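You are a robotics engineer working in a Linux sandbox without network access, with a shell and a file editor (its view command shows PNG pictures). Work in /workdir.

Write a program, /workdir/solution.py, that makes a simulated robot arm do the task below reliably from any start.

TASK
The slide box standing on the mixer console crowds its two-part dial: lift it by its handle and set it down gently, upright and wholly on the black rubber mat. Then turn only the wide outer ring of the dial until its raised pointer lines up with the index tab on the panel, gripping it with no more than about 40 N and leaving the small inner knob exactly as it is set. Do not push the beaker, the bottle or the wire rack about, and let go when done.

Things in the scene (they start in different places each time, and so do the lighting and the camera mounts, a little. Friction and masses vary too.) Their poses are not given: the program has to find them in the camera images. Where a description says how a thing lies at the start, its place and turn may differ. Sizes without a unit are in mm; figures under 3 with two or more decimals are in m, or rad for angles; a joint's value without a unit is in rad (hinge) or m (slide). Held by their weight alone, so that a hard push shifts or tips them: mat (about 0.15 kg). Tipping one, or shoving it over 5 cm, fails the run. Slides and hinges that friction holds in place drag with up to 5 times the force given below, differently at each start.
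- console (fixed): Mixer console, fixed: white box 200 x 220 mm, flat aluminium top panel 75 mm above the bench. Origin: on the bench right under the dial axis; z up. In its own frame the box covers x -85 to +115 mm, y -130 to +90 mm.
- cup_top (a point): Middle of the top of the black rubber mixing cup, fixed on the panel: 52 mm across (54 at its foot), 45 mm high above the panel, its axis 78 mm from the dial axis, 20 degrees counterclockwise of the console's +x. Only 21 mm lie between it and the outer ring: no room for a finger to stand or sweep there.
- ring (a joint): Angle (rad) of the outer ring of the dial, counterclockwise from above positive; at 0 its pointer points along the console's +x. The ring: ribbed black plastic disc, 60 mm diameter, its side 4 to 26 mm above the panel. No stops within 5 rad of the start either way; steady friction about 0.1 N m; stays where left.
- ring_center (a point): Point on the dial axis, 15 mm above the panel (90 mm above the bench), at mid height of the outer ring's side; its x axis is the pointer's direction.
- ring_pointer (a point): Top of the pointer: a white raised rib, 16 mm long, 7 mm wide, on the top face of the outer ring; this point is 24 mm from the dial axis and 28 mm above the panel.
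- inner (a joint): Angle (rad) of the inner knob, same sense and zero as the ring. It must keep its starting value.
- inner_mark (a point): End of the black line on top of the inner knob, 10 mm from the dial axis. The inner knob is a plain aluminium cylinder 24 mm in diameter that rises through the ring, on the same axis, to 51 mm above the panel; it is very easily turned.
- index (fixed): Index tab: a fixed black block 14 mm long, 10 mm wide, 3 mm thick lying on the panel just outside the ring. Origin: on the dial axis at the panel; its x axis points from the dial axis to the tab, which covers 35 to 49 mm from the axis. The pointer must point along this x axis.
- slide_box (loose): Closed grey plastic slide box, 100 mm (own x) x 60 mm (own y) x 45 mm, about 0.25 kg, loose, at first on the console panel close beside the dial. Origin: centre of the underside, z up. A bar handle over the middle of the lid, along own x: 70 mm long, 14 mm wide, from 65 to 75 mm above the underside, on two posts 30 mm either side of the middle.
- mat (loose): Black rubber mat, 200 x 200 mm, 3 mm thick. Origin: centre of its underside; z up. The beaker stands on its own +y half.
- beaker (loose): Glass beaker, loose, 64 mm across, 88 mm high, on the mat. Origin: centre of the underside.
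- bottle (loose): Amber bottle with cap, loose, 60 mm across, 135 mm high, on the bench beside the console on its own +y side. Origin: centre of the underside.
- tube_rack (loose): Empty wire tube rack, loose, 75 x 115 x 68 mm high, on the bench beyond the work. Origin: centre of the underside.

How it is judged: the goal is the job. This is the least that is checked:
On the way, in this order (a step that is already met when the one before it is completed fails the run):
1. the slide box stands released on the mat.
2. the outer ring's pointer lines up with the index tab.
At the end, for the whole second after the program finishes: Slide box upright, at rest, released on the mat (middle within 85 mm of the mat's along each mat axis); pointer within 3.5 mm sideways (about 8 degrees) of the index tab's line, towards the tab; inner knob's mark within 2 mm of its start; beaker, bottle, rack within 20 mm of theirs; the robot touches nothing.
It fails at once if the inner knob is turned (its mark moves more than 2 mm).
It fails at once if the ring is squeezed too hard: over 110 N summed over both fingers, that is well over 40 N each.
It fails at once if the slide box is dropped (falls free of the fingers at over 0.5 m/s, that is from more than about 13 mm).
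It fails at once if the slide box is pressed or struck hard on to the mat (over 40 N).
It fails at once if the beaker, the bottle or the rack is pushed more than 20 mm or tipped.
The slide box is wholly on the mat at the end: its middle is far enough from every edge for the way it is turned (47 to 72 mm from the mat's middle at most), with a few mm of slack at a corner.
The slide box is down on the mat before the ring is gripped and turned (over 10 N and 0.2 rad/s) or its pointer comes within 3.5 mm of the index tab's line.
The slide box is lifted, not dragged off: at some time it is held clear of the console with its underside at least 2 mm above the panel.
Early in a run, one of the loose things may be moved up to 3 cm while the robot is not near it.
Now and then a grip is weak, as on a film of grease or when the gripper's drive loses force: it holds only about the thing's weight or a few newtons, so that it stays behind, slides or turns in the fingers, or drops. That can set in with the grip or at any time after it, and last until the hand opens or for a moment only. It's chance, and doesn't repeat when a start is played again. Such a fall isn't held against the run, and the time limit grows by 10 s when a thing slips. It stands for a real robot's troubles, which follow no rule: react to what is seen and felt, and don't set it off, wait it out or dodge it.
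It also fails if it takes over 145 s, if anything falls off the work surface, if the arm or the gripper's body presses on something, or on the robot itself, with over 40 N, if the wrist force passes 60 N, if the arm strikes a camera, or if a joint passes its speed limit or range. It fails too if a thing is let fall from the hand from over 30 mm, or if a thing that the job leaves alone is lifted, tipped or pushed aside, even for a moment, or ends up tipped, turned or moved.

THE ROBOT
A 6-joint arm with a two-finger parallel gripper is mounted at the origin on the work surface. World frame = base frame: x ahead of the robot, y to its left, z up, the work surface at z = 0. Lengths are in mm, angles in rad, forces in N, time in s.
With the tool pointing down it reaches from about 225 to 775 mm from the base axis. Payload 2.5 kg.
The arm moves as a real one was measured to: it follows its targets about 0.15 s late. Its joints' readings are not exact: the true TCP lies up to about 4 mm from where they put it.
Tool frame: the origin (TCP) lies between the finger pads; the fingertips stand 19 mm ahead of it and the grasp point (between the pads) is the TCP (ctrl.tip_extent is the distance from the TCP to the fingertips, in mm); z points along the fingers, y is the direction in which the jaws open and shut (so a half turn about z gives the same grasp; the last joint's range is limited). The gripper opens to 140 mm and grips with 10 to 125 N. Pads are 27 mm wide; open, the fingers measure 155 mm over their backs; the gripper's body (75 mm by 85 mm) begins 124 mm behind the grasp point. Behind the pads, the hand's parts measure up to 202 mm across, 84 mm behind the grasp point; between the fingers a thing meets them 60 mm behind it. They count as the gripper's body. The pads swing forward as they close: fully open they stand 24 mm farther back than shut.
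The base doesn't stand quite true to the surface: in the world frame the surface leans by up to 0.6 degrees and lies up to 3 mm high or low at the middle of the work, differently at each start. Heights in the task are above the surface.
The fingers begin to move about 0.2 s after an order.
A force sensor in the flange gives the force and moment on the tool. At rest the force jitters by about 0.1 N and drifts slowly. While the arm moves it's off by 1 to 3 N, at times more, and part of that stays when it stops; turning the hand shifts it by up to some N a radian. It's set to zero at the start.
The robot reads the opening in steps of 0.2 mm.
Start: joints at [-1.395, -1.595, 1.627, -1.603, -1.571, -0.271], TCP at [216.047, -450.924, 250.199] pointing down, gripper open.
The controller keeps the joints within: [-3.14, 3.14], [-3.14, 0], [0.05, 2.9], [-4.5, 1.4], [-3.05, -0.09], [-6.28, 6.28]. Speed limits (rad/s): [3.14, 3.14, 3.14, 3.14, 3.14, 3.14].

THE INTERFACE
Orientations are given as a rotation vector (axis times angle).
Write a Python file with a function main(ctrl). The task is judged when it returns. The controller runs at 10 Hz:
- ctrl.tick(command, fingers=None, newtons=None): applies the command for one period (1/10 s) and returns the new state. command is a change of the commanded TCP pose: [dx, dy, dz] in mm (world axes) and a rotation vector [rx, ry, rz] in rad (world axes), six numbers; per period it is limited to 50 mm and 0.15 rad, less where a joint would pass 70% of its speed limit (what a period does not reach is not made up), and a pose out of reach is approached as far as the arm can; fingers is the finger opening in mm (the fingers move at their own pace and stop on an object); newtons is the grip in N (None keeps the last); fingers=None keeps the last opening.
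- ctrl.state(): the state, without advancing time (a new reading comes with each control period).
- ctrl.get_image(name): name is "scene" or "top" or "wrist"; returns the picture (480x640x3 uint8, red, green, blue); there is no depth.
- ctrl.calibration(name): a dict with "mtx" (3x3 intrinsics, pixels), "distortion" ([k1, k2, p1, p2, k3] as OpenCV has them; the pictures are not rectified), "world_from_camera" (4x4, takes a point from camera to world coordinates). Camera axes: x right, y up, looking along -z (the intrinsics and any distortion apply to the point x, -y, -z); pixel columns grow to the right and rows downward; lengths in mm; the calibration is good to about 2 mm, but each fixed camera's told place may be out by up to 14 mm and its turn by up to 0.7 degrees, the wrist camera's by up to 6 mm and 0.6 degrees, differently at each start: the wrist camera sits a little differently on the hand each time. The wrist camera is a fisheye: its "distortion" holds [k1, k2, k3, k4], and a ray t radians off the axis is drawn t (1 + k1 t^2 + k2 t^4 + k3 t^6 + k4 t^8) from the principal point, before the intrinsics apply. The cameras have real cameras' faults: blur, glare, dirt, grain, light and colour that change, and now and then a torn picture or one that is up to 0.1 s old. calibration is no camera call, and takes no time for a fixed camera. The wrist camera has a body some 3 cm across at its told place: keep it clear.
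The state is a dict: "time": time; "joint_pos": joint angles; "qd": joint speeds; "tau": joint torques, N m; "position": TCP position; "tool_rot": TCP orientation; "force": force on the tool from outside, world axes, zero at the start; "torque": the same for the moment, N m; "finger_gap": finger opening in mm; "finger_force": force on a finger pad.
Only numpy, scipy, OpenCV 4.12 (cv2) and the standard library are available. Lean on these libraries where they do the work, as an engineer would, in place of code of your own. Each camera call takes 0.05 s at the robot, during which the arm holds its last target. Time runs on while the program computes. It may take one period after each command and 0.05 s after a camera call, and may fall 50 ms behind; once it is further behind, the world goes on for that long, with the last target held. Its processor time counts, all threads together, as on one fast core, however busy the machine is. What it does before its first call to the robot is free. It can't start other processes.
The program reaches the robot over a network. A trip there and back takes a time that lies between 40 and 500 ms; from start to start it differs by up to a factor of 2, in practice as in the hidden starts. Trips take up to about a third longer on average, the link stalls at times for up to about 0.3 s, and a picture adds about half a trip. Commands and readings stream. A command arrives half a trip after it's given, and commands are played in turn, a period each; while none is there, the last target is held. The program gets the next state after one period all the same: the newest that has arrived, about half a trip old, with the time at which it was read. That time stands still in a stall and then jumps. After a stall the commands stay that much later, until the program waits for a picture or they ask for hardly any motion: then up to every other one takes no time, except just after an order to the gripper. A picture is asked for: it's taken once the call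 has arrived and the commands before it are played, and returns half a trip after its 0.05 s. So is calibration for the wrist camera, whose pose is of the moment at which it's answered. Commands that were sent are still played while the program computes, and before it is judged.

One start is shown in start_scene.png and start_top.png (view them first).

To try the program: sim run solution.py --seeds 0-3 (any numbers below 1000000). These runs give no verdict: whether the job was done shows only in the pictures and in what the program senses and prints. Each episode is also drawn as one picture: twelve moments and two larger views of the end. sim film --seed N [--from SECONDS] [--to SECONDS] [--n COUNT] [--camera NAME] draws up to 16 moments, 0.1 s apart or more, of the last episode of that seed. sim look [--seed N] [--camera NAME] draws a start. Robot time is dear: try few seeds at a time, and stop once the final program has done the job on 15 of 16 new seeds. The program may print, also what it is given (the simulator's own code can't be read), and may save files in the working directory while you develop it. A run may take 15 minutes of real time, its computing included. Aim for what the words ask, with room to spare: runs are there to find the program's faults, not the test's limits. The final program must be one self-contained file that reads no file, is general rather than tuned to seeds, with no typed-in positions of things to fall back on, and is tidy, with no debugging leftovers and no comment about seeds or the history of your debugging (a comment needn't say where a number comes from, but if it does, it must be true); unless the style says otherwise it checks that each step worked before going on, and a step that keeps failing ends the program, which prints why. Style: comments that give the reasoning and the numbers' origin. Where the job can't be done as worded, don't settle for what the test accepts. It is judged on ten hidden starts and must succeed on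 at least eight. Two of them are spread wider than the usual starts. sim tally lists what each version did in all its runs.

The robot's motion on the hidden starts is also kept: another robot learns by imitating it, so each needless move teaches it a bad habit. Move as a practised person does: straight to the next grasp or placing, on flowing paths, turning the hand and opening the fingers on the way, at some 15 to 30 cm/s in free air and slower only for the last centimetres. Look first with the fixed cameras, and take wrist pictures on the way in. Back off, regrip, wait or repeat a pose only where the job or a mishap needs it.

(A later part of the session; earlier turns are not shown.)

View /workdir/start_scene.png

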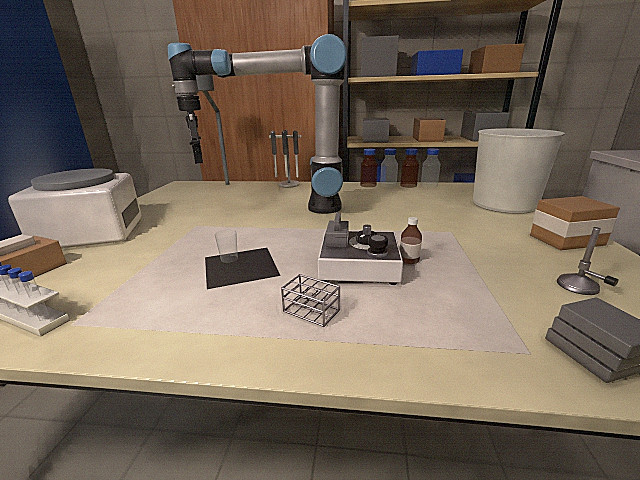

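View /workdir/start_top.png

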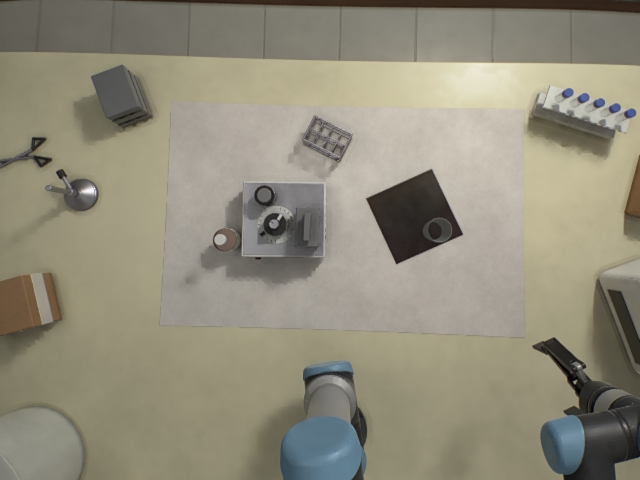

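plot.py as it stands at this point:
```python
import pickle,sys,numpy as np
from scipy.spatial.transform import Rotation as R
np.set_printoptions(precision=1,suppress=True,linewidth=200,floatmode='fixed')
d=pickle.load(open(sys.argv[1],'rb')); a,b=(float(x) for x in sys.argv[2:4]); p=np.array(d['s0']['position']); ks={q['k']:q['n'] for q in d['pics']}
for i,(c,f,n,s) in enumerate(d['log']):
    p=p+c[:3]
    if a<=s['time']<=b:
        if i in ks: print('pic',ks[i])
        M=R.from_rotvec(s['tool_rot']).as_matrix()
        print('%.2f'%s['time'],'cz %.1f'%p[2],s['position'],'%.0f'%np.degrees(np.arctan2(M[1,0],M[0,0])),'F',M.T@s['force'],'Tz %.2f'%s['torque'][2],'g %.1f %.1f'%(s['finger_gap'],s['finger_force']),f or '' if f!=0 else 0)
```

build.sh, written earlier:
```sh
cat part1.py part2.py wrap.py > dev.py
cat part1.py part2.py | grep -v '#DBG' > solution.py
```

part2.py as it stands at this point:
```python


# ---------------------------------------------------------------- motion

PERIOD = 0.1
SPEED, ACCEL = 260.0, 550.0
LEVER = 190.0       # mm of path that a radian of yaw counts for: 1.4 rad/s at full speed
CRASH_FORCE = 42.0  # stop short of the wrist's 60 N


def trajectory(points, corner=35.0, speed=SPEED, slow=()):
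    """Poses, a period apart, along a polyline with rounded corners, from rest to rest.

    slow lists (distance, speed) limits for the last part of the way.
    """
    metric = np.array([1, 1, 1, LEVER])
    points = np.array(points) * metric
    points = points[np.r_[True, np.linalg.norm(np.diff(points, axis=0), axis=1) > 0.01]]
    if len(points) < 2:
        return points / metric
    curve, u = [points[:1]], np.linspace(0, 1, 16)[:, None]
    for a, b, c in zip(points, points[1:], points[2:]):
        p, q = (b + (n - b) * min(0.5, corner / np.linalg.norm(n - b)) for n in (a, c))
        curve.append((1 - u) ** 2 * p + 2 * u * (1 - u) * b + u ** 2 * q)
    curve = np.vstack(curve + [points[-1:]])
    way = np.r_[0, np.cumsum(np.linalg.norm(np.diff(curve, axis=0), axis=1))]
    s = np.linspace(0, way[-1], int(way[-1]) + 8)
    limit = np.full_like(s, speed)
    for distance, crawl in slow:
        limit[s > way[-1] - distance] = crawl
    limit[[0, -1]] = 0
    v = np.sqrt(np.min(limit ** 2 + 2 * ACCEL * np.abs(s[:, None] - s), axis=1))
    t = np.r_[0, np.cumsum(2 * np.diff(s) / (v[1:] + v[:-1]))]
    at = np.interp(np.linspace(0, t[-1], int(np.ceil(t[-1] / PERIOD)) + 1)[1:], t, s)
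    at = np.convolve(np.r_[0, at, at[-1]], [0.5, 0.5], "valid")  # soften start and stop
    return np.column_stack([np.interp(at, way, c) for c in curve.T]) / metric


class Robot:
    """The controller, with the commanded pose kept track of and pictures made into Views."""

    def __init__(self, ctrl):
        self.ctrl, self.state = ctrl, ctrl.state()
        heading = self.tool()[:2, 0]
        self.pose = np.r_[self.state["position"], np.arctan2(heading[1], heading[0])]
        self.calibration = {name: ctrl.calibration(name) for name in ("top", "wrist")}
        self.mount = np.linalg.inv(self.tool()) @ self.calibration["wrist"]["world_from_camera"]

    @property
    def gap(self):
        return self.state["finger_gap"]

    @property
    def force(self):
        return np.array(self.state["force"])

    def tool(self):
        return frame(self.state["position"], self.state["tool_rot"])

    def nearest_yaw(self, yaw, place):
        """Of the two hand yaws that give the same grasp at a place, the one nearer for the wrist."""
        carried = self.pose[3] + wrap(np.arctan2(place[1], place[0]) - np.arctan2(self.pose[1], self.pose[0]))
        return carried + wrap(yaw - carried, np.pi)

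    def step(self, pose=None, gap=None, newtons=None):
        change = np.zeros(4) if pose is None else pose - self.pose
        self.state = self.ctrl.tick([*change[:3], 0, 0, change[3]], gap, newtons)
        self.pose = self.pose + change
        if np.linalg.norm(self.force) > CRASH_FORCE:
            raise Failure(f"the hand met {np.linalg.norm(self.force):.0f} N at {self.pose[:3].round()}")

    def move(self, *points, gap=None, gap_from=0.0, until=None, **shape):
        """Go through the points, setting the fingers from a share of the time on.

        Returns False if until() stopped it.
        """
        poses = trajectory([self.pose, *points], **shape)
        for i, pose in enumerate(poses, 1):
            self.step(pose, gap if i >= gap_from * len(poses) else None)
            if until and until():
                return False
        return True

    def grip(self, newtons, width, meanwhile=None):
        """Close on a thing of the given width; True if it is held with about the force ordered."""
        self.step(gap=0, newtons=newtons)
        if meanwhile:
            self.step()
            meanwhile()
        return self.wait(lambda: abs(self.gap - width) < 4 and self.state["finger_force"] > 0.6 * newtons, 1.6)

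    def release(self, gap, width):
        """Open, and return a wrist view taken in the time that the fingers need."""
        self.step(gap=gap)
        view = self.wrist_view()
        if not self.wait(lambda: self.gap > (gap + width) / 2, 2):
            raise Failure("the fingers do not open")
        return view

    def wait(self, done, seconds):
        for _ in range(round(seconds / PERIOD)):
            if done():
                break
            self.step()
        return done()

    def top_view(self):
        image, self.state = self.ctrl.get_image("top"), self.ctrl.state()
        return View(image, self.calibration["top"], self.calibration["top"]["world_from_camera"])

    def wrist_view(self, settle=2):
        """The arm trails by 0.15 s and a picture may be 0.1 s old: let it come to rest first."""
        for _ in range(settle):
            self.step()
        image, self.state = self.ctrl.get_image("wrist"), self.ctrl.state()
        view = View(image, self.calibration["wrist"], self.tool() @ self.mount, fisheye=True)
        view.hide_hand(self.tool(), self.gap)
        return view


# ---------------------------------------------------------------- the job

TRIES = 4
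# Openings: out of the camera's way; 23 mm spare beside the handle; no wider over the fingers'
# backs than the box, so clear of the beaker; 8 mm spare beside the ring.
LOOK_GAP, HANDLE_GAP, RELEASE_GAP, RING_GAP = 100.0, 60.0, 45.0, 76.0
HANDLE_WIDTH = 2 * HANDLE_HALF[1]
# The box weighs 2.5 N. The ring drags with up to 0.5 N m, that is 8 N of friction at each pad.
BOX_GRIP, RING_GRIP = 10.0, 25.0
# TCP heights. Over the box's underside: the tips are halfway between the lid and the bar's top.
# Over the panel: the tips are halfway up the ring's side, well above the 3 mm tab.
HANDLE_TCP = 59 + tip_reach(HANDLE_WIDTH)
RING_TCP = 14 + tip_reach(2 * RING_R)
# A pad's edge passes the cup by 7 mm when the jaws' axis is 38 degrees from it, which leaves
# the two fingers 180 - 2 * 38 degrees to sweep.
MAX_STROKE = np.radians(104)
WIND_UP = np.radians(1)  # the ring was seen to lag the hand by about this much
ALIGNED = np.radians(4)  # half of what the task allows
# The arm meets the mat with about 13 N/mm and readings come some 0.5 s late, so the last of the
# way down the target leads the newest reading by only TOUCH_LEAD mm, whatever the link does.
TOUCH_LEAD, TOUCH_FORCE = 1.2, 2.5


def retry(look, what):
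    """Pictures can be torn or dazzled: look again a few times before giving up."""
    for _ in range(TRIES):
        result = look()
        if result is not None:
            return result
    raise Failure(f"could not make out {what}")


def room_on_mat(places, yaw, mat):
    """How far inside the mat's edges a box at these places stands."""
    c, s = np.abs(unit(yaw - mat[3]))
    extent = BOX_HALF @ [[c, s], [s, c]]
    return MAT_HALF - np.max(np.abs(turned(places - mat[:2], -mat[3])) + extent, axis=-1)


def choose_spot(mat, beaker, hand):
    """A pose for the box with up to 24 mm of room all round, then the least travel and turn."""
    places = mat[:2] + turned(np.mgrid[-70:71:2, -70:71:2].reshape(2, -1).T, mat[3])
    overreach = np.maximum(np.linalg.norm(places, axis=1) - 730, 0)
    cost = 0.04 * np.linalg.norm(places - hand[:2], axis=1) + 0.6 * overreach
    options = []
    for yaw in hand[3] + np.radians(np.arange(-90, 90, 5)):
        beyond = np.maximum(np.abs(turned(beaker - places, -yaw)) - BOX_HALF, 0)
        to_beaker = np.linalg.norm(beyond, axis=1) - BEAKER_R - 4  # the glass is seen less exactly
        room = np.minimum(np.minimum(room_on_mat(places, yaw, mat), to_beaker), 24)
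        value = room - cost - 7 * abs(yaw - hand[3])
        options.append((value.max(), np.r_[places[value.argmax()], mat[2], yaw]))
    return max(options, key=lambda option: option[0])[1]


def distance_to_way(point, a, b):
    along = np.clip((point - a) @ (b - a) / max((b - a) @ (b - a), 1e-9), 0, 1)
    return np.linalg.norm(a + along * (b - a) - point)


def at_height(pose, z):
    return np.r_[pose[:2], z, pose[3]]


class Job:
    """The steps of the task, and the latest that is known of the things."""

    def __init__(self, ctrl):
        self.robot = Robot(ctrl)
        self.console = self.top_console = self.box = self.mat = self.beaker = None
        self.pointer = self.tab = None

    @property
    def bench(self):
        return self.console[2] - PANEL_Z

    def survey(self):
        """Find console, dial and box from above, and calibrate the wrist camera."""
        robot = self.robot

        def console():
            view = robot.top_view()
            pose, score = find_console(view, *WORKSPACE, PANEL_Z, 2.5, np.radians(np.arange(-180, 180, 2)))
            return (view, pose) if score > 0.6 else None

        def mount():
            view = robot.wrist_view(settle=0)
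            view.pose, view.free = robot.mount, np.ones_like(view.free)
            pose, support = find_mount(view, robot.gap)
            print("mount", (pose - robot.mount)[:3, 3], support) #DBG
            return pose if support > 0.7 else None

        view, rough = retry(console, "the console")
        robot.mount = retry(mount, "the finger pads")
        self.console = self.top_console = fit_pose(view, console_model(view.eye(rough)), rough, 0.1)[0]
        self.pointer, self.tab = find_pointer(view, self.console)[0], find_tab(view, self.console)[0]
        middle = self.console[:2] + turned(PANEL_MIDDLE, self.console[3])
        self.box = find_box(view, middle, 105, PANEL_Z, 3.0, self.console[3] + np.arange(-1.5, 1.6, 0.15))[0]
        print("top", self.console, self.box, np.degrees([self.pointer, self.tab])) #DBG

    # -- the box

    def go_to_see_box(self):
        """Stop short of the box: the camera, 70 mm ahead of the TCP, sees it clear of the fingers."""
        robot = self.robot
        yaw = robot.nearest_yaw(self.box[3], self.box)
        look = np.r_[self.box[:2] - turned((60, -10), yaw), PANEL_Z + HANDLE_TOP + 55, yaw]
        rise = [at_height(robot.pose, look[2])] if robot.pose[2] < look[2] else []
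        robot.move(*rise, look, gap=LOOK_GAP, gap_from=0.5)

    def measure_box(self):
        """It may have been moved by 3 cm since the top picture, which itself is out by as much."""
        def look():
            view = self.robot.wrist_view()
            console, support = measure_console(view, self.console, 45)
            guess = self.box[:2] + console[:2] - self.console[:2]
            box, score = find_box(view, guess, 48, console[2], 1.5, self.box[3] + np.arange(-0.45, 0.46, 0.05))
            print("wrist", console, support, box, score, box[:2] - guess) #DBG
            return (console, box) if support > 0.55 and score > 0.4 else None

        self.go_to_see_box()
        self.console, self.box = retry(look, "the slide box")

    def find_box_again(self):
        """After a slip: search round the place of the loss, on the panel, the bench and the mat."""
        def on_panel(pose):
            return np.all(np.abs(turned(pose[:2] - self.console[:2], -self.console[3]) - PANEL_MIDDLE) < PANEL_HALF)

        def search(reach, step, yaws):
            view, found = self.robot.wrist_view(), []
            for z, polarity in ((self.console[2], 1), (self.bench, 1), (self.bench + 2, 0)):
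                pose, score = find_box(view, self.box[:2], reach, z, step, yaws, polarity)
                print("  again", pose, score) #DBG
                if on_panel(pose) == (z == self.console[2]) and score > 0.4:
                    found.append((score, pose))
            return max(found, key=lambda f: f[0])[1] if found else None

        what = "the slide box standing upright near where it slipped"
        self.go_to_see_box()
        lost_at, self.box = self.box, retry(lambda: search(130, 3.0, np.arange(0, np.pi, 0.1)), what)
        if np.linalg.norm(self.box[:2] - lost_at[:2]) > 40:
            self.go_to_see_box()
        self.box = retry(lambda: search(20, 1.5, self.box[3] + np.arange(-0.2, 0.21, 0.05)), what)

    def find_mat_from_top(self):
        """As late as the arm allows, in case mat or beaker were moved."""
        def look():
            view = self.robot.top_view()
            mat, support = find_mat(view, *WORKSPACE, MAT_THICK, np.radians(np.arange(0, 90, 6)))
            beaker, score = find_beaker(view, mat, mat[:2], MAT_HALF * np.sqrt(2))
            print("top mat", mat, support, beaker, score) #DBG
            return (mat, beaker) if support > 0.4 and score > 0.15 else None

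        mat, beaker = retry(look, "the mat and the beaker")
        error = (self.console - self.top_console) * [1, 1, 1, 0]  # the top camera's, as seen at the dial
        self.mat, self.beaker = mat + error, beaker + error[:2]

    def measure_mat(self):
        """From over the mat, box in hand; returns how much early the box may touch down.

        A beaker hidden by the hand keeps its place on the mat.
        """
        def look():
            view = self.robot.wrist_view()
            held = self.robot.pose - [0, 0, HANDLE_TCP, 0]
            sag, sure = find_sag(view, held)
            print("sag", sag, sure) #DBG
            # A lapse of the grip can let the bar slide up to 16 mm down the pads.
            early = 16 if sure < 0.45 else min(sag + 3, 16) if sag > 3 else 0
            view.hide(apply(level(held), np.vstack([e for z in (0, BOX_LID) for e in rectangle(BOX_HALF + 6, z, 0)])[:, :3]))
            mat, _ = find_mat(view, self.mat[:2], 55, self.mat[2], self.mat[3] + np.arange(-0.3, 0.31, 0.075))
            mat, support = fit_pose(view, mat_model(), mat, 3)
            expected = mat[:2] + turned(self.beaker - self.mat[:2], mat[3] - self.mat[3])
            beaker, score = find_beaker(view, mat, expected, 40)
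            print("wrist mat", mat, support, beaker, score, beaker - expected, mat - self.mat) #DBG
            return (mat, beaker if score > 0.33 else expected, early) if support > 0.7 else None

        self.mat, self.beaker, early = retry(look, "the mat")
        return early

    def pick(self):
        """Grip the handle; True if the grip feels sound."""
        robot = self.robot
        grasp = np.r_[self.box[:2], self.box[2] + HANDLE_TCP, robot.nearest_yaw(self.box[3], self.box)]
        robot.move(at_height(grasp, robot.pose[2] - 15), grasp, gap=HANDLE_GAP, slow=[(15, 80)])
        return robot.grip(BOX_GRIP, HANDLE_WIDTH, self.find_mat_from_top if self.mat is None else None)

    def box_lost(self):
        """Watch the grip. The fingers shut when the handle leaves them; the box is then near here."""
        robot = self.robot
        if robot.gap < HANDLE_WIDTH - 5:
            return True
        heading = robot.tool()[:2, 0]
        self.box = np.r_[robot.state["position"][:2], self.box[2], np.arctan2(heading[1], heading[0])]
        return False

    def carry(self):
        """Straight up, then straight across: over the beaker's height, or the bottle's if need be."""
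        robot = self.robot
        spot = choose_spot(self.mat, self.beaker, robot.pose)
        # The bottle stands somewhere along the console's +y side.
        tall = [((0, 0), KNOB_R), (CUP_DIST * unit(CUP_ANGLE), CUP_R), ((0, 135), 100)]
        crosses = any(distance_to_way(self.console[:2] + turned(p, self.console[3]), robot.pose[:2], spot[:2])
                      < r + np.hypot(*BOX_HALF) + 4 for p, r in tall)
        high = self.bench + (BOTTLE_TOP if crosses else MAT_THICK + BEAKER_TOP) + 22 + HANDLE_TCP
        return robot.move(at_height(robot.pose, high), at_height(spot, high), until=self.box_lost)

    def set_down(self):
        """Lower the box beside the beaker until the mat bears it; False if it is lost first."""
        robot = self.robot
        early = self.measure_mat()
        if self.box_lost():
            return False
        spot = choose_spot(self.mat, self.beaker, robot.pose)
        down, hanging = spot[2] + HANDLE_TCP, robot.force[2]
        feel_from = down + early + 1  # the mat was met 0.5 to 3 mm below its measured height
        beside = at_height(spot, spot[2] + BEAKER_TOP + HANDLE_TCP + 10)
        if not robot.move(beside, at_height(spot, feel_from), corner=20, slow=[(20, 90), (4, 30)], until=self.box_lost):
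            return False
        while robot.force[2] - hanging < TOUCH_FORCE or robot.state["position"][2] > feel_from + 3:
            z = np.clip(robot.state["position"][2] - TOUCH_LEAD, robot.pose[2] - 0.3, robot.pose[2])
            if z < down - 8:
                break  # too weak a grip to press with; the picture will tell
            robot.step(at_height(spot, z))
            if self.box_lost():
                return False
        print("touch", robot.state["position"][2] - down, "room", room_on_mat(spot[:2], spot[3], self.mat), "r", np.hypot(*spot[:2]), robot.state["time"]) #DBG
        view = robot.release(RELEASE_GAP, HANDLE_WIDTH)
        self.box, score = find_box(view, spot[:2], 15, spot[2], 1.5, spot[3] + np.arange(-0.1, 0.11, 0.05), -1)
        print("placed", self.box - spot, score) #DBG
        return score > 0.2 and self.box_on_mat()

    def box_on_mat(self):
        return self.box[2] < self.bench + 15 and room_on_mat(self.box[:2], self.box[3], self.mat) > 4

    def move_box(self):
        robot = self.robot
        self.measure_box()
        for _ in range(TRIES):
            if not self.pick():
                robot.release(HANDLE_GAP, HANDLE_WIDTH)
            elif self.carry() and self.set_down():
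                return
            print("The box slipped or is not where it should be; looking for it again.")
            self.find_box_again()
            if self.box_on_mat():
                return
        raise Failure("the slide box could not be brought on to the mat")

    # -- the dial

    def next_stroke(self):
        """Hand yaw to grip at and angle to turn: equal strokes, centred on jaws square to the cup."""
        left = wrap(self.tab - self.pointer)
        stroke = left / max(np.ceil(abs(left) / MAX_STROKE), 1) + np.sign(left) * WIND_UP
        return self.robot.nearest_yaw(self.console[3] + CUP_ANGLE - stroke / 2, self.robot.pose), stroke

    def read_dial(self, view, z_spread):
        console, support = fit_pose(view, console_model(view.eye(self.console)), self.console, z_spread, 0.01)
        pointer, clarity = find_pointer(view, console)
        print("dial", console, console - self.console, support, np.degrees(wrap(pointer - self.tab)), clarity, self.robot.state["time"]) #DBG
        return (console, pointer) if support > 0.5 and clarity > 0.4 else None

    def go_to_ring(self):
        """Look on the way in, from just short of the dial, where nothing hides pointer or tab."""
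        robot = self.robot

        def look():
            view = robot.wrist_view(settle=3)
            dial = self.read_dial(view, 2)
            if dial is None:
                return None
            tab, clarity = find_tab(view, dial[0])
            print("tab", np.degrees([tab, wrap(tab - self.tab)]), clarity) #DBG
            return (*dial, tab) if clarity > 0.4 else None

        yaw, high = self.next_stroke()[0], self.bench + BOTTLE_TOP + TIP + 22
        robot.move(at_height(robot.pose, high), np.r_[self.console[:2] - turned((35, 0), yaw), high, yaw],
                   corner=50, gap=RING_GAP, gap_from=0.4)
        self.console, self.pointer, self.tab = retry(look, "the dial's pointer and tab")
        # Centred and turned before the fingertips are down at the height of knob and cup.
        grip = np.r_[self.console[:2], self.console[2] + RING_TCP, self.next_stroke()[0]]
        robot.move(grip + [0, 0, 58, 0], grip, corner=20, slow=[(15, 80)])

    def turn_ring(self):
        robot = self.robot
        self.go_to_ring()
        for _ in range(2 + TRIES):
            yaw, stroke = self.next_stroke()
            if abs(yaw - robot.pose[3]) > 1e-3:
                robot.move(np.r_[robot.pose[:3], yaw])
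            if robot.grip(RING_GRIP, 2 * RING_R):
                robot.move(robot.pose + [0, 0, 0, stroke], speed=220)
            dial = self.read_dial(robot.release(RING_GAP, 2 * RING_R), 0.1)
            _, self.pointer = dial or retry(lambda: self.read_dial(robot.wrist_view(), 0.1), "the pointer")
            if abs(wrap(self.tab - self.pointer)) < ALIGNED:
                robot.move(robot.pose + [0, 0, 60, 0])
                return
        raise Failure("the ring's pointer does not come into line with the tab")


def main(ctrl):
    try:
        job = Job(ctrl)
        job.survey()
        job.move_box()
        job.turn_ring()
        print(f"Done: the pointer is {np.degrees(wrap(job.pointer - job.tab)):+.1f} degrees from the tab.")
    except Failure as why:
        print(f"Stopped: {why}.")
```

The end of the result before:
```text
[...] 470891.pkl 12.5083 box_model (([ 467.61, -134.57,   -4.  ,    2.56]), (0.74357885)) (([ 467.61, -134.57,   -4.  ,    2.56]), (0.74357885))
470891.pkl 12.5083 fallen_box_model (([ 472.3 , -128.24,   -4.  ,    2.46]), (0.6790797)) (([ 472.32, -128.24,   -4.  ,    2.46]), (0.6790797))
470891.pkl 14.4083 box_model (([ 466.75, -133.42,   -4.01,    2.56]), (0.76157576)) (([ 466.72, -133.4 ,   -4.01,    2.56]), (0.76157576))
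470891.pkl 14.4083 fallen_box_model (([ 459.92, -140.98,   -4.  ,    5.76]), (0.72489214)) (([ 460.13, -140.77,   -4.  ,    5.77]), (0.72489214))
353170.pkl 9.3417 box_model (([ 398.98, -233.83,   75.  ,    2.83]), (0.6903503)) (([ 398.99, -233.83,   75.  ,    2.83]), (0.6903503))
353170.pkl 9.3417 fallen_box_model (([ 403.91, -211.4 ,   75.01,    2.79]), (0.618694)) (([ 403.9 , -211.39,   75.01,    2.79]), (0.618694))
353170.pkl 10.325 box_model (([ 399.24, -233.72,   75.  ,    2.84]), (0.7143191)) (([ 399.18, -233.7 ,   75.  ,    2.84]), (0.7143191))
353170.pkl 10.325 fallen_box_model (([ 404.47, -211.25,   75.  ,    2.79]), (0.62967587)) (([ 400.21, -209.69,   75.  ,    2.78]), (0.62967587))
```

```bash
cd /workdir; python3 - <<'E'
s=open('part2.py').read()
a=s.index("    def find_box_again"); b=s.index("    def find_mat_from_top")
s=s[:a]+'''    def find_box_again(self):
        """After a slip: search round the place of the loss, on the panel and down on bench or mat."""
        robot = self.robot

        def on_panel(pose):
            return np.all(np.abs(turned(pose[:2] - self.console[:2], -self.console[3]) - PANEL_MIDDLE) < PANEL_HALF)

        def look():
            view, found = robot.wrist_view(), []
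            for z in (self.console[2], self.bench + MAT_THICK / 2):
                pose, score = find_box(view, self.box[:2], 130, z, 3.0, np.arange(0, np.pi, 0.1), 0)
                print("  again", pose, score) #DBG
                if on_panel(pose) == (z == self.console[2]) and score > 0.45:
                    found.append((score, pose))
            if not found:
                return None
            score, pose = max(found, key=lambda f: f[0])
            yaws = pose[3] + np.add.outer([0, np.pi], np.arange(-0.2, 0.21, 0.1)).ravel()
            fallen = find_box(view, pose[:2], 45, pose[2], 3.0, yaws, 0, fallen_box_model)[1]
            print("  fallen", fallen) #DBG
            if fallen > score + 0.05:
                raise Failure("the slide box has fallen on its side, and this program cannot right it")
            return find_box(view, pose[:2], 8, pose[2], 1.5, pose[3] + np.arange(-0.1, 0.11, 0.05), 0)[0]

        # Look from nearer if it turns up far from where it was sought.
        for _ in range(2):
            self.go_to_see_box()
            sought, self.box = self.box, retry(look, "the slide box near where it slipped")
            if np.linalg.norm(self.box[:2] - sought[:2]) < 50:
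                break

'''+s[b:]
s=s.replace('''        return robot.grip(BOX_GRIP, HANDLE_WIDTH, self.find_mat_from_top if self.mat is None else None)
''','''        for _ in range(2):
            if robot.grip(BOX_GRIP, HANDLE_WIDTH, self.find_mat_from_top if self.mat is None else None):
                return True
            missed = abs(robot.gap - HANDLE_WIDTH) > 4
            robot.release(HANDLE_GAP, HANDLE_WIDTH)
            if missed:
                break
        return False
''').replace('"""Grip the handle; True if the grip feels sound."""','"""Grip the handle, once more if the grip feels weak; True if it is sound."""')
s=s.replace('''            if not self.pick():
                robot.release(HANDLE_GAP, HANDLE_WIDTH)
            elif self.carry() and self.set_down():''','''            if self.pick() and self.carry() and self.set_down():''').replace('''    def move_box(self):
        robot = self.robot
''','''    def move_box(self):
''')
s=s.replace("def box_on_mat(self):","def box_on_mat(self, margin):").replace("self.mat) > 4\n","self.mat) > margin\n").replace("and self.box_on_mat()","and self.box_on_mat(4)").replace("if self.box_on_mat():","if self.box_on_mat(15):  # the mat may be known from the top camera only")
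a=s.index("    def carry"); b=s.index("    def set_down")
s=s[:a]+'''    def carry(self):
        """Straight up, then straight across: over the bottle's height as far as need be."""
        robot = self.robot
        low, high = (self.bench + top + 22 + HANDLE_TCP for top in (MAT_THICK + BEAKER_TOP, BOTTLE_TOP))
        start, end = at_height(robot.pose, low), at_height(choose_spot(self.mat, self.beaker, robot.pose), low)
        way = np.linspace(start, end, 40)
        local = turned(way[:, :2] - self.console[:2], -self.console[3])
        # Knob, cup, and the strip beside the console's +y side in which the bottle stands.
        tall = [((0, 0), KNOB_R), (CUP_DIST * unit(CUP_ANGLE), CUP_R), *(((x, 135), 55) for x in (-60, 0, 60))]
        near = np.any([np.linalg.norm(local - p, axis=1) < r + np.hypot(*BOX_HALF) + 4 for p, r in tall], axis=0)
        points = [at_height(start, high), at_height(way[near][-1], high)] if near.any() else [start]
        return robot.move(*points, end, until=self.box_lost)

'''+s[b:]
a=s.index("def distance_to_way"); b=s.index("def at_height")
s=s[:a]+s[b:]
open('part2.py','w').write(s)
E
sh build.sh; sim run dev.py --seeds 100-107 2>&1 | tee -a runs.log | grep -v drawn
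```

```text
seed 100: ran (29.84 s, 0.4 s of it while the program computed)
  peaks (forces smoothed over 0.04 s; joint_speed as a share of its limit): {'wrist_N': 18.61, 'joint_speed': 0.4}
  printed:
    mount [ 3.68  0.9  -1.48] 1.0
    top [439.42 265.56  74.98  -0.41] [436.07 165.38  75.    -0.3 ] [289.11 157.94]
    wrist [446.28 289.12  73.26  -0.41] 0.7513227513227513 [417.37 208.74  73.27  -0.29] 0.59182173 [-25.56  19.8 ]
    top mat [ 568.95 -203.4     2.96    1.01] 1.0 [ 534.95 -251.4 ] 0.52990335
    sag -0.03581839590938163 0.6944444444444444
    wrist mat [ 577.87 -183.31    2.61    1.  ] 1.0 [ 543.51 -235.05] 0.36551398 [ 0. -4.] [ 2.06 -3.47  1.37 -0.01]
    touch -1.9414274177794084 room 25.403089482290454 r 598.3235435365575 14.0167
    placed [-1.17  0.22 -0.    0.01] 0.5120667
    dial [444.85 288.63  73.46  -0.42] [-1.43 -0.49  0.2  -0.01] 0.8051282051282052 130.80069432272091 0.9135443702618592 18.5917
    tab [157.59  -0.35] 0.8172698777634062
    dial [443.69 289.24  73.5   -0.42] [-1.15  0.61  0.04 -0.  ] 0.8246153846153846 63.638976529165454 0.8346133519501149 22.7917
    dial [443.68 289.23  73.51  -0.42] [-1.16  0.61  0.05 -0.  ] 0.8148148148148148 0.8174524465607431 0.7686906502243088 27.3833
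    Done: the pointer is +0.8 degrees from the tab.
    d/r_1799219675263.pkl
seed 101: ran (30.21 s, 0.5 s of it while the program computed)
  peaks (forces smoothed over 0.04 s; joint_speed as a share of its limit): {'wrist_N': 15.65, 'joint_speed': 0.41}
  printed:
    mount [ 3.24 -0.08  0.23] 1.0
    top [ 482.32 -185.43   74.98    0.1 ] [ 470.56 -267.65   75.      0.05] [ 48.71 169.68]
    wrist [ 485.75 -182.14   69.93    0.08] 0.9333333333333333 [ 472.96 -264.96   69.93    0.05] 0.66103387 [-1.02 -0.6 ]
    top mat [662.94 236.72   2.93   0.72] 1.0 [692.94 288.72] 0.55134994
    sag -0.3528398584736676 0.8289473684210527
    wrist mat [665.06 246.26   0.24   0.71] 1.0 [699.57 297.96] 0.43979952 [4. 0.] [-1.31  6.25  2.36 -0.01]
    touch -2.7872271301904306 room 24.487097743766256 r 690.7622971202253 14.425
    placed [-0.83 -0.71 -0.    0.01] 0.5183356
    dial [ 484.57 -182.12   70.78    0.08] [-1.18  0.02  0.85  0.  ] 0.8948717948717949 -121.03542055405462 0.9486100297128707 18.975
    tab [169.78   0.1 ] 0.9011600965819155
    dial [ 484.76 -181.7    70.83    0.08] [ 0.19  0.42  0.05 -0.  ] 0.7652439024390244 -58.74606569656112 0.8430592889737704 23.1417
    dial [ 484.8  -181.77   70.82    0.08] [0.23 0.35 0.04 0.  ] 0.7811550151975684 -1.4943298748414133 0.7742200502998845 27.7
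    Done: the pointer is -1.5 degrees from the tab.
    d/r_1799219670974.pkl
seed 102: ran (23.97 s, 0.42 s of it while the program computed)
  peaks (forces smoothed over 0.04 s; joint_speed as a share of its limit): {'wrist_N': 21.91, 'joint_speed': 0.41}
  printed:
    mount [-1.6   0.87 -7.1 ] 1.0
    top [466.86 125.2   74.98  -0.19] [456.91  44.81  75.    -0.08] [348.86 186.32]
    wrist [457.88 120.19  71.9   -0.19] 0.8974358974358975 [446.72  39.23  71.9   -0.08] 0.571333 [-1.22 -0.58]
    top mat [ 604.39 -272.95    2.97    0.41] 1.0 [ 542.39 -232.95] 0.758541
    sag 2.657891738625332 0.9420289855072463
    wrist mat [ 594.99 -281.73   -0.49    0.4 ] 1.0 [ 549.23 -257.36] 0.15149231 [ 16. -16.] [-0.43 -3.77 -0.37 -0.01]
    touch 0.6935061225389347 room 29.361919421522998 r 677.7912141535908 11.6417
    placed [-0.48 -0.65 -0.01  0.  ] 0.4367629
    dial [457.85 119.84  72.14  -0.19] [-0.03 -0.35  0.24 -0.  ] 0.8435897435897436 161.87435865751422 0.9357107720206308 15.9
    tab [186.25  -0.07] 0.8427480438641689
    dial [456.61 121.5   72.16  -0.19] [-1.24  1.66  0.02 -0.  ] 0.8737201365187713 79.36008844666799 0.9567155158592225 20.0833
    Stopped: the hand met 47 N at [458. 120. 102.].
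    d/r_1799219667555.pkl
seed 103: ran (30.02 s, 0.4 s of it while the program computed)
  peaks (forces smoothed over 0.04 s; joint_speed as a share of its limit): {'wrist_N': 25.06, 'joint_speed': 0.41}
  printed:
    mount [ 3.07 -1.96 -2.22] 1.0
    top [565.67 -86.8   74.98   0.33] [ 614.69 -161.05   75.      0.27] [316.27 181.07]
    wrist [ 564.41 -106.44   69.35    0.32] 0.9012987012987013 [ 613.83 -182.39   69.35    0.26] 0.7936038 [ 0.4  -1.71]
    top mat [569.89 226.65   2.94   1.02] 1.0 [485.89 212.65] 0.56597054
    sag -0.9622054449135913 0.8076923076923077
    wrist mat [567.61 210.39  -0.1    1.01] 1.0 [473.46 225.36] 0.004969807 [-10.  28.] [-1.02  3.38  2.59 -0.01]
    touch -2.406918307502295 room 24.05471241972883 r 630.2368421975316 14.075
    placed [-0.49  0.12  0.01 -0.01] 0.528005
    dial [ 564.78 -107.75   70.56    0.32] [ 0.37 -1.31  1.21  0.  ] 0.7692307692307693 134.4123773178494 0.9474963270448006 18.575
    tab [180.55  -0.52] 0.8916601912914401
    dial [ 563.23 -106.59   70.59    0.32] [-1.55  1.16  0.04 -0.  ] 0.7850467289719626 67.22625765740857 0.8956932436302001 22.7917
    dial [ 563.25 -106.63   70.6     0.32] [-1.53  1.13  0.04 -0.  ] 0.7975077881619937 0.31142897930650476 0.9225364811867152 27.5333
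    Done: the pointer is +0.3 degrees from the tab.
    d/r_1799219673611.pkl
seed 104: ran (33.19 s, 0.48 s of it while the program computed)
  peaks (forces smoothed over 0.04 s; joint_speed as a share of its limit): {'wrist_N': 22.33, 'joint_speed': 0.42}
  printed:
    mount [3.02 2.17 1.67] 0.8461538461538461
    top [535.34 224.4   74.98  -0.33] [523.06 136.12  75.    -0.36] [ 23.21 174.06]
    wrist [552.91 221.01  71.29  -0.35] 0.8512820512820513 [538.58 132.04  71.3   -0.38] 0.7955853 [-2.06 -0.69]
    top mat [ 416.42 -284.86    2.92    1.03] 1.0 [ 426.42 -214.86] 0.8068122
    sag 1.456284583197867 0.9264705882352942
    wrist mat [ 430.21 -297.67   -0.83    1.01] 1.0 [ 441.68 -229.9 ] 0.19663861 [ 0. -2.] [-3.78 -9.43 -0.06 -0.02]
    touch -1.2904134875339963 room 31.49583689513055 r 510.8653183888484 15.4167
    placed [-1.02 -0.15 -0.   -0.01] 0.46465033
    dial [550.61 221.92  71.26  -0.35] [-2.3   0.9  -0.03 -0.  ] 0.8 -152.64937572317626 0.9380076008288097 20.6667
    tab [174.37   0.31] 0.9004791479894775
    dial [551.57 222.11  71.37  -0.35] [ 0.96  0.19  0.11 -0.01] 0.7155963302752294 -74.31641273488319 0.9007528986860568 25.4167
    dial [551.55 222.08  71.36  -0.35] [ 0.94  0.16  0.1  -0.01] 0.676829268292683 -0.6365498272243645 0.9210637826715016 30.6
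    Done: the pointer is -0.6 degrees from the tab.
    d/r_1799219744532.pkl
seed 105: ran (31.87 s, 0.46 s of it while the program computed)
  peaks (forces smoothed over 0.04 s; joint_speed as a share of its limit): {'wrist_N': 17.96, 'joint_speed': 0.41}
  printed:
    mount [-0.45 -4.08 -0.57] 1.0
    top [596.29 279.54  74.99  -0.  ] [587.34 180.48  75.     0.02] [ 19.43 136.2 ]
    wrist [582.23 265.02  75.9   -0.  ] 0.7153846153846154 [573.81 177.47  75.91  -0.01] 0.5699628 [ 0.53 11.52]
    top mat [ 573.21 -263.83    2.94    0.25] 1.0 [ 557.21 -201.83] 0.7957694
    sag -1.0567933300622352 0.8831168831168831
    wrist mat [ 563.84 -284.24    5.56    0.25] 1.0 [ 549.83 -224.24] 0.2249511 [ 2. -2.] [ 4.7  -5.89  1.7   0.  ]
    touch -1.011930130313985 room 24.045184752438843 r 632.7880380856585 15.1083
    placed [-0.47  0.24  0.01 -0.  ] 0.50693434
    dial [580.7  264.7   75.55  -0.  ] [-1.53 -0.32 -0.35 -0.  ] 0.7102564102564103 -118.35785912219406 0.9405845519056891 20.2833
    tab [137.36   1.15] 0.8468071253024588
    dial [580.52 263.85  75.71   0.  ] [-0.18 -0.85  0.16  0.  ] 0.7865853658536586 -58.20255263107554 0.9571570428451807 24.7333
    dial [580.52 263.88  75.72   0.  ] [-0.18 -0.82  0.17  0.  ] 0.7515337423312883 0.22908554499163866 0.9607316355600097 29.35
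    Done: the pointer is +0.2 degrees from the tab.
    d/r_1799219749605.pkl
seed 106: ran (24.02 s, 0.51 s of it while the program computed)
  peaks (forces smoothed over 0.04 s; joint_speed as a share of its limit): {'wrist_N': 23.2, 'joint_speed': 0.36}
  printed:
    mount [-0.03 -0.78  0.82] 1.0
    top [ 505.33 -131.8    74.98   -0.04] [ 489.5  -217.97   75.      0.  ] [312.74 216.37]
    wrist [ 511.55 -123.86   71.27   -0.03] 0.841025641025641 [ 494.35 -211.13   71.26    0.01] 0.7353829 [-1.38 -1.09]
    top mat [578.75 207.46   2.94   1.2 ] 1.0 [636.75 195.46] 0.6999604
    sag 0.18614715371334523 0.7866666666666666
    wrist mat [580.87 219.5    2.84   1.2 ] 1.0 [638.82 209.28] 0.62021476 [0. 2.] [-4.11  4.11  3.62 -0.  ]
    touch -0.7001024249876053 room 24.37575571142014 r 578.0784665708507 12.9
    placed [-1.07 -0.51  0.   -0.  ] 0.548603
    dial [ 509.91 -125.38   71.41   -0.04] [-1.64 -1.52  0.15 -0.01] 0.7512820512820513 95.24536415079409 0.9228507464157085 16.9333
    tab [215.1   -1.27] 0.855134398984117
    dial [ 509.   -123.81   71.48   -0.04] [-0.91  1.58  0.06  0.  ] 0.7672955974842768 -0.4925618462135384 0.92007092329855 21.575
    Done: the pointer is -0.5 degrees from the tab.
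    d/r_1799219722773.pkl
seed 107: ran (32.58 s, 0.58 s of it while the program computed)
  peaks (forces smoothed over 0.04 s; joint_speed as a share of its limit): {'wrist_N': 20.39, 'joint_speed': 0.41}
  printed:
    mount [ 0.65 -0.77 -3.6 ] 1.0
    top [503.93 204.91  74.96   0.21] [506.83 122.31  75.     0.15] [ 22.8  132.79]
    wrist [510.92 224.67  73.25   0.21] 0.882051282051282 [512.39 139.5   73.26   0.15] 0.60802364 [-1.43 -2.57]
    top mat [ 509.89 -316.59    2.96    1.5 ] 1.0 [ 527.89 -370.59] 0.4590324
    The box slipped or is not where it should be; looking for it again.
      again [511.93 137.56  73.26   0.15] 0.6265767
      again [500.26 144.78  -0.25   0.15] 0.49614447
      fallen 0.52437025
    sag 1.7010615629251085 0.8026315789473685
    wrist mat [ 517.55 -302.42    3.68    1.5 ] 1.0 [ 535.21 -356.53] 0.5158254 [0. 0.] [ 0.67 -5.59  2.43 -0.01]
    touch -1.0259826492751927 room 24.604624675879435 r 566.9533378386175 17.7917
    placed [-0.21  0.77  0.   -0.02] 0.47223455
    dial [509.06 224.35  72.6    0.2 ] [-1.86 -0.32 -0.65 -0.  ] 0.8435897435897436 -111.35169266871677 0.9349465657023848 22.2417
    tab [132.83   0.04] 0.8816119336741557
    dial [508.68 223.87  72.67   0.2 ] [-0.38 -0.48  0.07 -0.  ] 0.7554179566563467 -54.14681204911866 0.925765176481059 26.0583
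    dial [508.7  223.7   72.66   0.21] [-0.36 -0.65  0.06  0.  ] 0.78125 0.7278919358526047 0.8851345659207965 30.175
    Done: the pointer is +0.7 degrees from the tab.
    d/r_1799219776769.pkl
8 run
```

```bash
cd /workdir; python3 plot.py d/r_1799219667555.pkl 20.5 30 | cut -c1-90; echo; python3 plot.py d/r_1799219667555.pkl 17.2 19.6 | cut -c1-90; echo; python3 plot.py d/r_1799219776769.pkl 6.5 10 | cut -c1-90
cat > t7.py <<'E'
import pickle,glob,numpy as np
for f in sorted(glob.glob('d/r_*')):
    L=pickle.load(open(f,'rb'))['log']; F=np.array([l[3]['force'] for l in L]); t=np.array([l[3]['time'] for l in L]); g=np.array([l[3]['finger_gap'] for l in L]);ff=np.array([l[3]['finger_force'] for l in L])
    sp=np.linalg.norm(F[1:-1]-(F[2:]+F[:-2])/2,axis=1)
    print(f[-10:],'spikes',[(round(t[i+1],1),round(sp[i]),round(g[i+1])) for i in np.where(sp>6)[0]],'ring',np.linalg.norm(F[(g>55)&(g<62)&(ff>5)],axis=1).max(initial=0).round(1),ff.max().round(1),'stall',(np.diff(t)<.01).sum())
E
python3 t7.py | sed 's/np.float64//g'
```

```text
20.58 cz 102.0 [457.9 119.8 102.0] -31 F [-0.3  0.3 -0.6] Tz -0.01 g 75.9 0.0 
20.68 cz 102.0 [457.8 119.8 102.0] -30 F [-0.1  0.0 -0.1] Tz -0.01 g 75.9 0.0 
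20.78 cz 102.0 [457.9 119.8 102.0] -27 F [-0.3 -0.1  0.3] Tz -0.00 g 75.9 0.0 
20.88 cz 102.0 [457.9 119.8 102.0] -23 F [ 0.3 -0.1 -0.2] Tz -0.02 g 75.9 0.0 
20.98 cz 102.0 [457.9 119.8 102.0] -17 F [-0.2 -0.3 -0.1] Tz -0.00 g 75.9 0.0 
21.07 cz 102.0 [457.8 119.8 102.0] -12 F [-0.1  0.4  0.2] Tz -0.01 g 75.9 0.0 
21.18 cz 102.0 [457.9 119.8 102.0] -4 F [ 0.1 -0.0 -0.7] Tz 0.01 g 75.9 0.0 
21.28 cz 102.0 [457.9 119.8 102.0] 4 F [ 0.4  0.3 -0.4] Tz -0.00 g 75.9 0.0 
21.38 cz 102.0 [457.9 119.8 102.0] 10 F [ 0.3 -0.6  0.1] Tz 0.01 g 75.9 0.0 
21.48 cz 102.0 [457.9 119.8 102.0] 18 F [-0.4  0.0 -0.1] Tz -0.00 g 75.9 0.0 
21.58 cz 102.0 [457.8 119.8 102.0] 26 F [ 0.5 -0.3 -0.6] Tz -0.00 g 75.9 0.0 
21.68 cz 102.0 [457.8 119.8 102.0] 33 F [0.6 0.5 0.3] Tz 0.00 g 75.9 0.0 
21.78 cz 102.0 [457.8 119.8 102.0] 38 F [ 0.2  0.5 -0.3] Tz -0.00 g 75.9 0.0 
21.88 cz 102.0 [457.9 119.8 102.0] 43 F [-0.1  0.5 -0.2] Tz -0.01 g 75.9 0.0 0
21.98 cz 102.0 [457.9 119.8 102.0] 46 F [ 0.8  0.2 -0.5] Tz 0.00 g 75.9 0.0 
22.08 cz 102.0 [457.8 119.8 102.0] 48 F [ 0.6  0.1 -0.1] Tz -0.00 g 75.9 0.0 
22.18 cz 102.0 [457.8 119.8 102.0] 49 F [ 0.3  0.3 -0.1] Tz 0.01 g 75.9 0.0 
22.27 cz 102.0 [457.9 119.8 102.0] 49 F [ 0.2  0.8 -0.0] Tz -0.01 g 75.2 0.0 
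22.35 cz 102.0 [457.5 120.3 102.0] 49 F [ -4.8 -32.8 -32.8] Tz 0.08 g 58.5 23.1 

17.30 cz 102.0 [457.8 119.8 103.2] 50 F [ 0.6  0.6 -0.1] Tz -0.01 g 75.9 0.0 
17.40 cz 102.0 [457.8 119.8 102.3] 50 F [ 0.3  0.8 -0.1] Tz -0.01 g 73.6 0.0 
17.48 cz 102.0 [457.2 120.6 102.2] 50 F [ -7.2 -12.7 -22.3] Tz 0.10 g 58.5 22.8 
17.60 cz 102.0 [457.1 120.6 102.4] 50 F [ -4.5 -11.9 -17.1] Tz 0.06 g 58.5 23.1 
17.69 cz 102.0 [457.1 120.6 102.3] 50 F [ -4.6 -12.0 -17.0] Tz 0.06 g 58.5 23.1 
17.78 cz 102.0 [457.1 120.6 102.3] 50 F [ -4.7 -12.1 -17.0] Tz 0.06 g 58.5 23.1 
17.90 cz 102.0 [457.1 120.6 102.3] 50 F [ -4.6 -11.8 -17.4] Tz 0.21 g 58.5 23.2 
17.99 cz 102.0 [457.1 120.6 102.4] 50 F [ -5.6 -11.7 -16.8] Tz 0.37 g 58.5 23.1 
18.10 cz 102.0 [457.1 120.6 102.3] 48 F [ -5.5 -12.0 -17.3] Tz 0.38 g 58.5 23.1 
18.19 cz 102.0 [457.1 120.6 102.4] 46 F [ -6.1 -11.5 -16.9] Tz 0.38 g 58.5 23.1 
18.30 cz 102.0 [457.1 120.6 102.3] 42 F [ -6.5 -11.7 -17.4] Tz 0.39 g 58.5 23.1 
18.40 cz 102.0 [457.1 120.6 102.3] 36 F [ -8.0 -10.8 -17.4] Tz 0.39 g 58.5 23.1 
18.49 cz 102.0 [457.1 120.6 102.3] 31 F [ -8.7  -9.0 -17.7] Tz 0.39 g 58.5 23.1 
18.59 cz 102.0 [457.1 120.7 102.4] 24 F [-10.4  -7.8 -17.8] Tz 0.38 g 58.5 23.1 
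18.69 cz 102.0 [457.1 120.7 102.3] 18 F [-10.7  -8.5 -17.4] Tz 0.39 g 58.5 23.1 
18.80 cz 102.0 [457.1 120.7 102.4] 11 F [-11.7  -7.0 -17.1] Tz 0.39 g 58.5 23.1 
18.90 cz 102.0 [457.1 120.8 102.4] 5 F [-12.8  -5.2 -16.3] Tz 0.38 g 58.5 23.1 
19.00 cz 102.0 [457.2 120.8 102.4] -2 F [-13.1  -3.7 -16.7] Tz 0.36 g 58.5 23.2 
19.09 cz 102.0 [457.2 120.8 102.4] -7 F [-13.0  -3.3 -16.1] Tz 0.36 g 58.5 23.2 
19.19 cz 102.0 [457.2 120.8 102.4] -14 F [-12.4  -1.3 -15.3] Tz 0.37 g 58.5 23.2 
19.30 cz 102.0 [457.2 120.8 102.4] -20 F [-13.6  -0.3 -15.2] Tz 0.38 g 58.5 23.2 
19.40 cz 102.0 [457.3 120.8 102.4] -25 F [-13.4   0.7 -15.0] Tz 0.37 g 58.5 23.3 76.0
19.50 cz 102.0 [457.3 120.8 102.4] -28 F [-13.1   0.6 -15.0] Tz 0.36 g 58.5 23.3 
19.60 cz 102.0 [457.3 120.8 102.4] -30 F [-13.2   0.9 -14.6] Tz 0.36 g 58.5 23.3 

6.50 cz 151.2 [507.0 138.1 179.3] 9 F [ 2.3 -2.7  0.2] Tz -0.06 g 59.9 0.0 60.0
6.60 cz 151.2 [510.8 139.1 169.4] 9 F [ 3.0 -3.1 -0.3] Tz -0.05 g 59.9 0.0 0
6.70 cz 151.2 [511.9 139.4 161.3] 9 F [ 1.5 -3.0  0.1] Tz -0.06 g 59.9 0.0 
pic top
7.36 cz 152.5 [512.4 139.5 151.3] 9 F [ 1.9 -2.9 -0.8] Tz -0.05 g 13.2 14.4 
7.46 cz 157.7 [512.4 139.5 151.3] 9 F [ 1.8 -2.8 -0.6] Tz -0.04 g 13.2 14.4 
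7.56 cz 167.9 [512.4 139.5 151.3] 9 F [ 1.6 -2.9 -0.7] Tz -0.05 g 13.2 14.4 
7.66 cz 181.9 [512.4 139.5 151.3] 9 F [ 2.1 -3.0  0.7] Tz -0.05 g 13.2 14.2 
7.75 cz 188.7 [512.3 139.5 152.1] 9 F [ 2.1 -3.1  1.0] Tz -0.04 g 13.2 14.0 
7.86 cz 189.2 [512.2 139.5 155.8] 9 F [ 2.3 -2.4  1.3] Tz -0.03 g 13.2 12.9 
7.96 cz 189.2 [512.2 139.1 163.6] 9 F [ 1.8 -4.2  1.8] Tz -0.07 g 13.2 10.7 
8.06 cz 189.2 [512.4 135.3 174.8] 9 F [ 1.9 -4.1 -0.6] Tz -0.08 g 0.9 0.0 
8.16 cz 190.5 [512.2 122.6 183.7] 9 F [ 2.5 -3.3 -0.6] Tz -0.06 g 0.0 0.0 
8.26 cz 195.5 [511.7 102.6 187.7] 9 F [ 0.8 -3.4 -0.0] Tz -0.08 g 0.0 0.0 
8.36 cz 202.3 [510.9  79.1 188.8] 9 F [ 1.3 -2.5  0.9] Tz -0.04 g 0.0 0.0 
8.46 cz 204.6 [510.2  56.1 189.3] 9 F [ 2.3  0.4 -0.5] Tz -0.04 g 0.0 0.0 
8.56 cz 205.0 [509.5  45.4 190.2] 9 F [ 1.8 -1.9  0.9] Tz -0.09 g 0.0 0.0 
8.66 cz 205.0 [509.0  42.6 193.6] 9 F [ 2.0 -1.8  0.8] Tz -0.05 g 0.0 0.0 100.0
8.75 cz 205.0 [507.3  44.8 198.3] 9 F [ 2.1 -1.2 -0.4] Tz -0.03 g 0.0 0.0 100.0
8.86 cz 205.0 [501.8  54.2 202.5] 9 F [ 2.5 -1.4 -0.7] Tz -0.05 g 0.0 0.0 100.0
8.96 cz 205.0 [493.5  68.5 204.2] 9 F [ 1.9 -2.2 -0.1] Tz -0.05 g 0.0 0.0 100.0
9.06 cz 205.0 [483.3  86.1 204.8] 9 F [ 2.0 -2.4 -0.7] Tz -0.04 g 0.0 0.0 100.0
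9.16 cz 205.0 [473.2 103.5 205.0] 9 F [ 1.1 -3.2  0.9] Tz -0.03 g 20.2 0.0 100.0
9.25 cz 205.0 [465.2 117.1 205.1] 9 F [ 1.6 -3.5  0.2] Tz -0.04 g 43.2 0.0 
9.36 cz 205.0 [458.2 128.8 205.1] 9 F [ 1.1 -3.6 -0.5] Tz -0.05 g 70.3 0.0 
450142.pkl spikes [] ring 0.0 16.5 stall 0
545921.pkl spikes [((13.0), 7, 13)] ring 0.0 23.1 stall 2
733606.pkl spikes [((14.7), 12, 13), ((15.4), 9, 66), ((36.4), 6, 112)] ring 12.5 22.3 stall 2
120355.pkl spikes [((13.2), 9, 13), ((13.8), 7, 45), ((18.8), 8, 76), ((18.9), 9, 60), ((20.9), 6, 59), ((23.5), 16, 76), ((23.6), 27, 59), ((23.7), 10, 59)] ring 32.2 24.2 stall 0
124968.pkl spikes [((13.6), 10, 13), ((14.4), 7, 45), ((20.0), 9, 76), ((20.1), 15, 59), ((20.2), 7, 59)] ring 19.2 25.5 stall 0
130944.pkl spikes [((13.6), 9, 13), ((14.3), 8, 45)] ring 10.0 25.1 stall 0
134671.pkl spikes [((13.8), 7, 13), ((19.8), 6, 59), ((21.9), 10, 59), ((22.5), 10, 76), ((26.9), 9, 59), ((27.6), 8, 76)] ring 21.6 24.6 stall 0
353170.pkl spikes [((19.0), 9, 13), ((19.8), 6, 45), ((29.8), 6, 59)] ring 9.5 24.8 stall 0
470891.pkl spikes [((26.1), 8, 13), ((27.0), 7, 45)] ring 11.4 24.9 stall 0
526757.pkl spikes [((13.3), 8, 60), ((13.5), 12, 56), ((14.9), 10, 55), ((15.6), 10, 60), ((21.1), 17, 60), ((21.2), 10, 60)] ring 52.6 24.0 stall 0
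667555.pkl spikes [((12.0), 6, 13), ((17.4), 13, 74), ((17.5), 16, 59), ((19.6), 10, 59), ((20.2), 10, 76), ((22.3), 24, 75)] ring 46.6 23.3 stall 0
670974.pkl spikes [((14.7), 6, 13), ((20.6), 9, 76), ((20.7), 10, 59), ((22.5), 8, 59), ((23.2), 8, 76), ((25.1), 19, 76), ((25.2), 32, 59), ((25.3), 13, 59), ((27.0), 6, 59), ((27.8), 7, 76)] ring 36.9 24.1 stall 0
673611.pkl spikes [((14.3), 6, 13), ((20.2), 9, 75), ((20.3), 9, 59), ((22.2), 13, 59), ((22.9), 13, 76), ((24.9), 8, 72), ((25.0), 8, 59), ((26.9), 11, 59), ((27.6), 12, 76)] ring 26.4 24.0 stall 0
675263.pkl spikes [((14.3), 9, 13), ((15.0), 7, 45)] ring 11.2 24.8 stall 0
722773.pkl spikes [((13.2), 9, 13), ((13.9), 7, 45), ((18.5), 8, 66), ((18.6), 8, 59), ((20.9), 10, 59), ((21.7), 10, 76)] ring 24.4 24.0 stall 3
744532.pkl spikes [((15.7), 8, 13), ((16.6), 7, 45)] ring 9.7 26.7 stall 0
749605.pkl spikes [((15.4), 8, 13), ((16.2), 7, 45)] ring 9.6 25.4 stall 1
776769.pkl spikes [((18.1), 10, 13), ((18.7), 8, 45), ((23.7), 10, 76), ((23.8), 17, 59), ((23.9), 7, 59), ((27.9), 10, 76), ((28.0), 17, 59), ((28.1), 7, 59)] ring 20.2 24.9 stall 0
```

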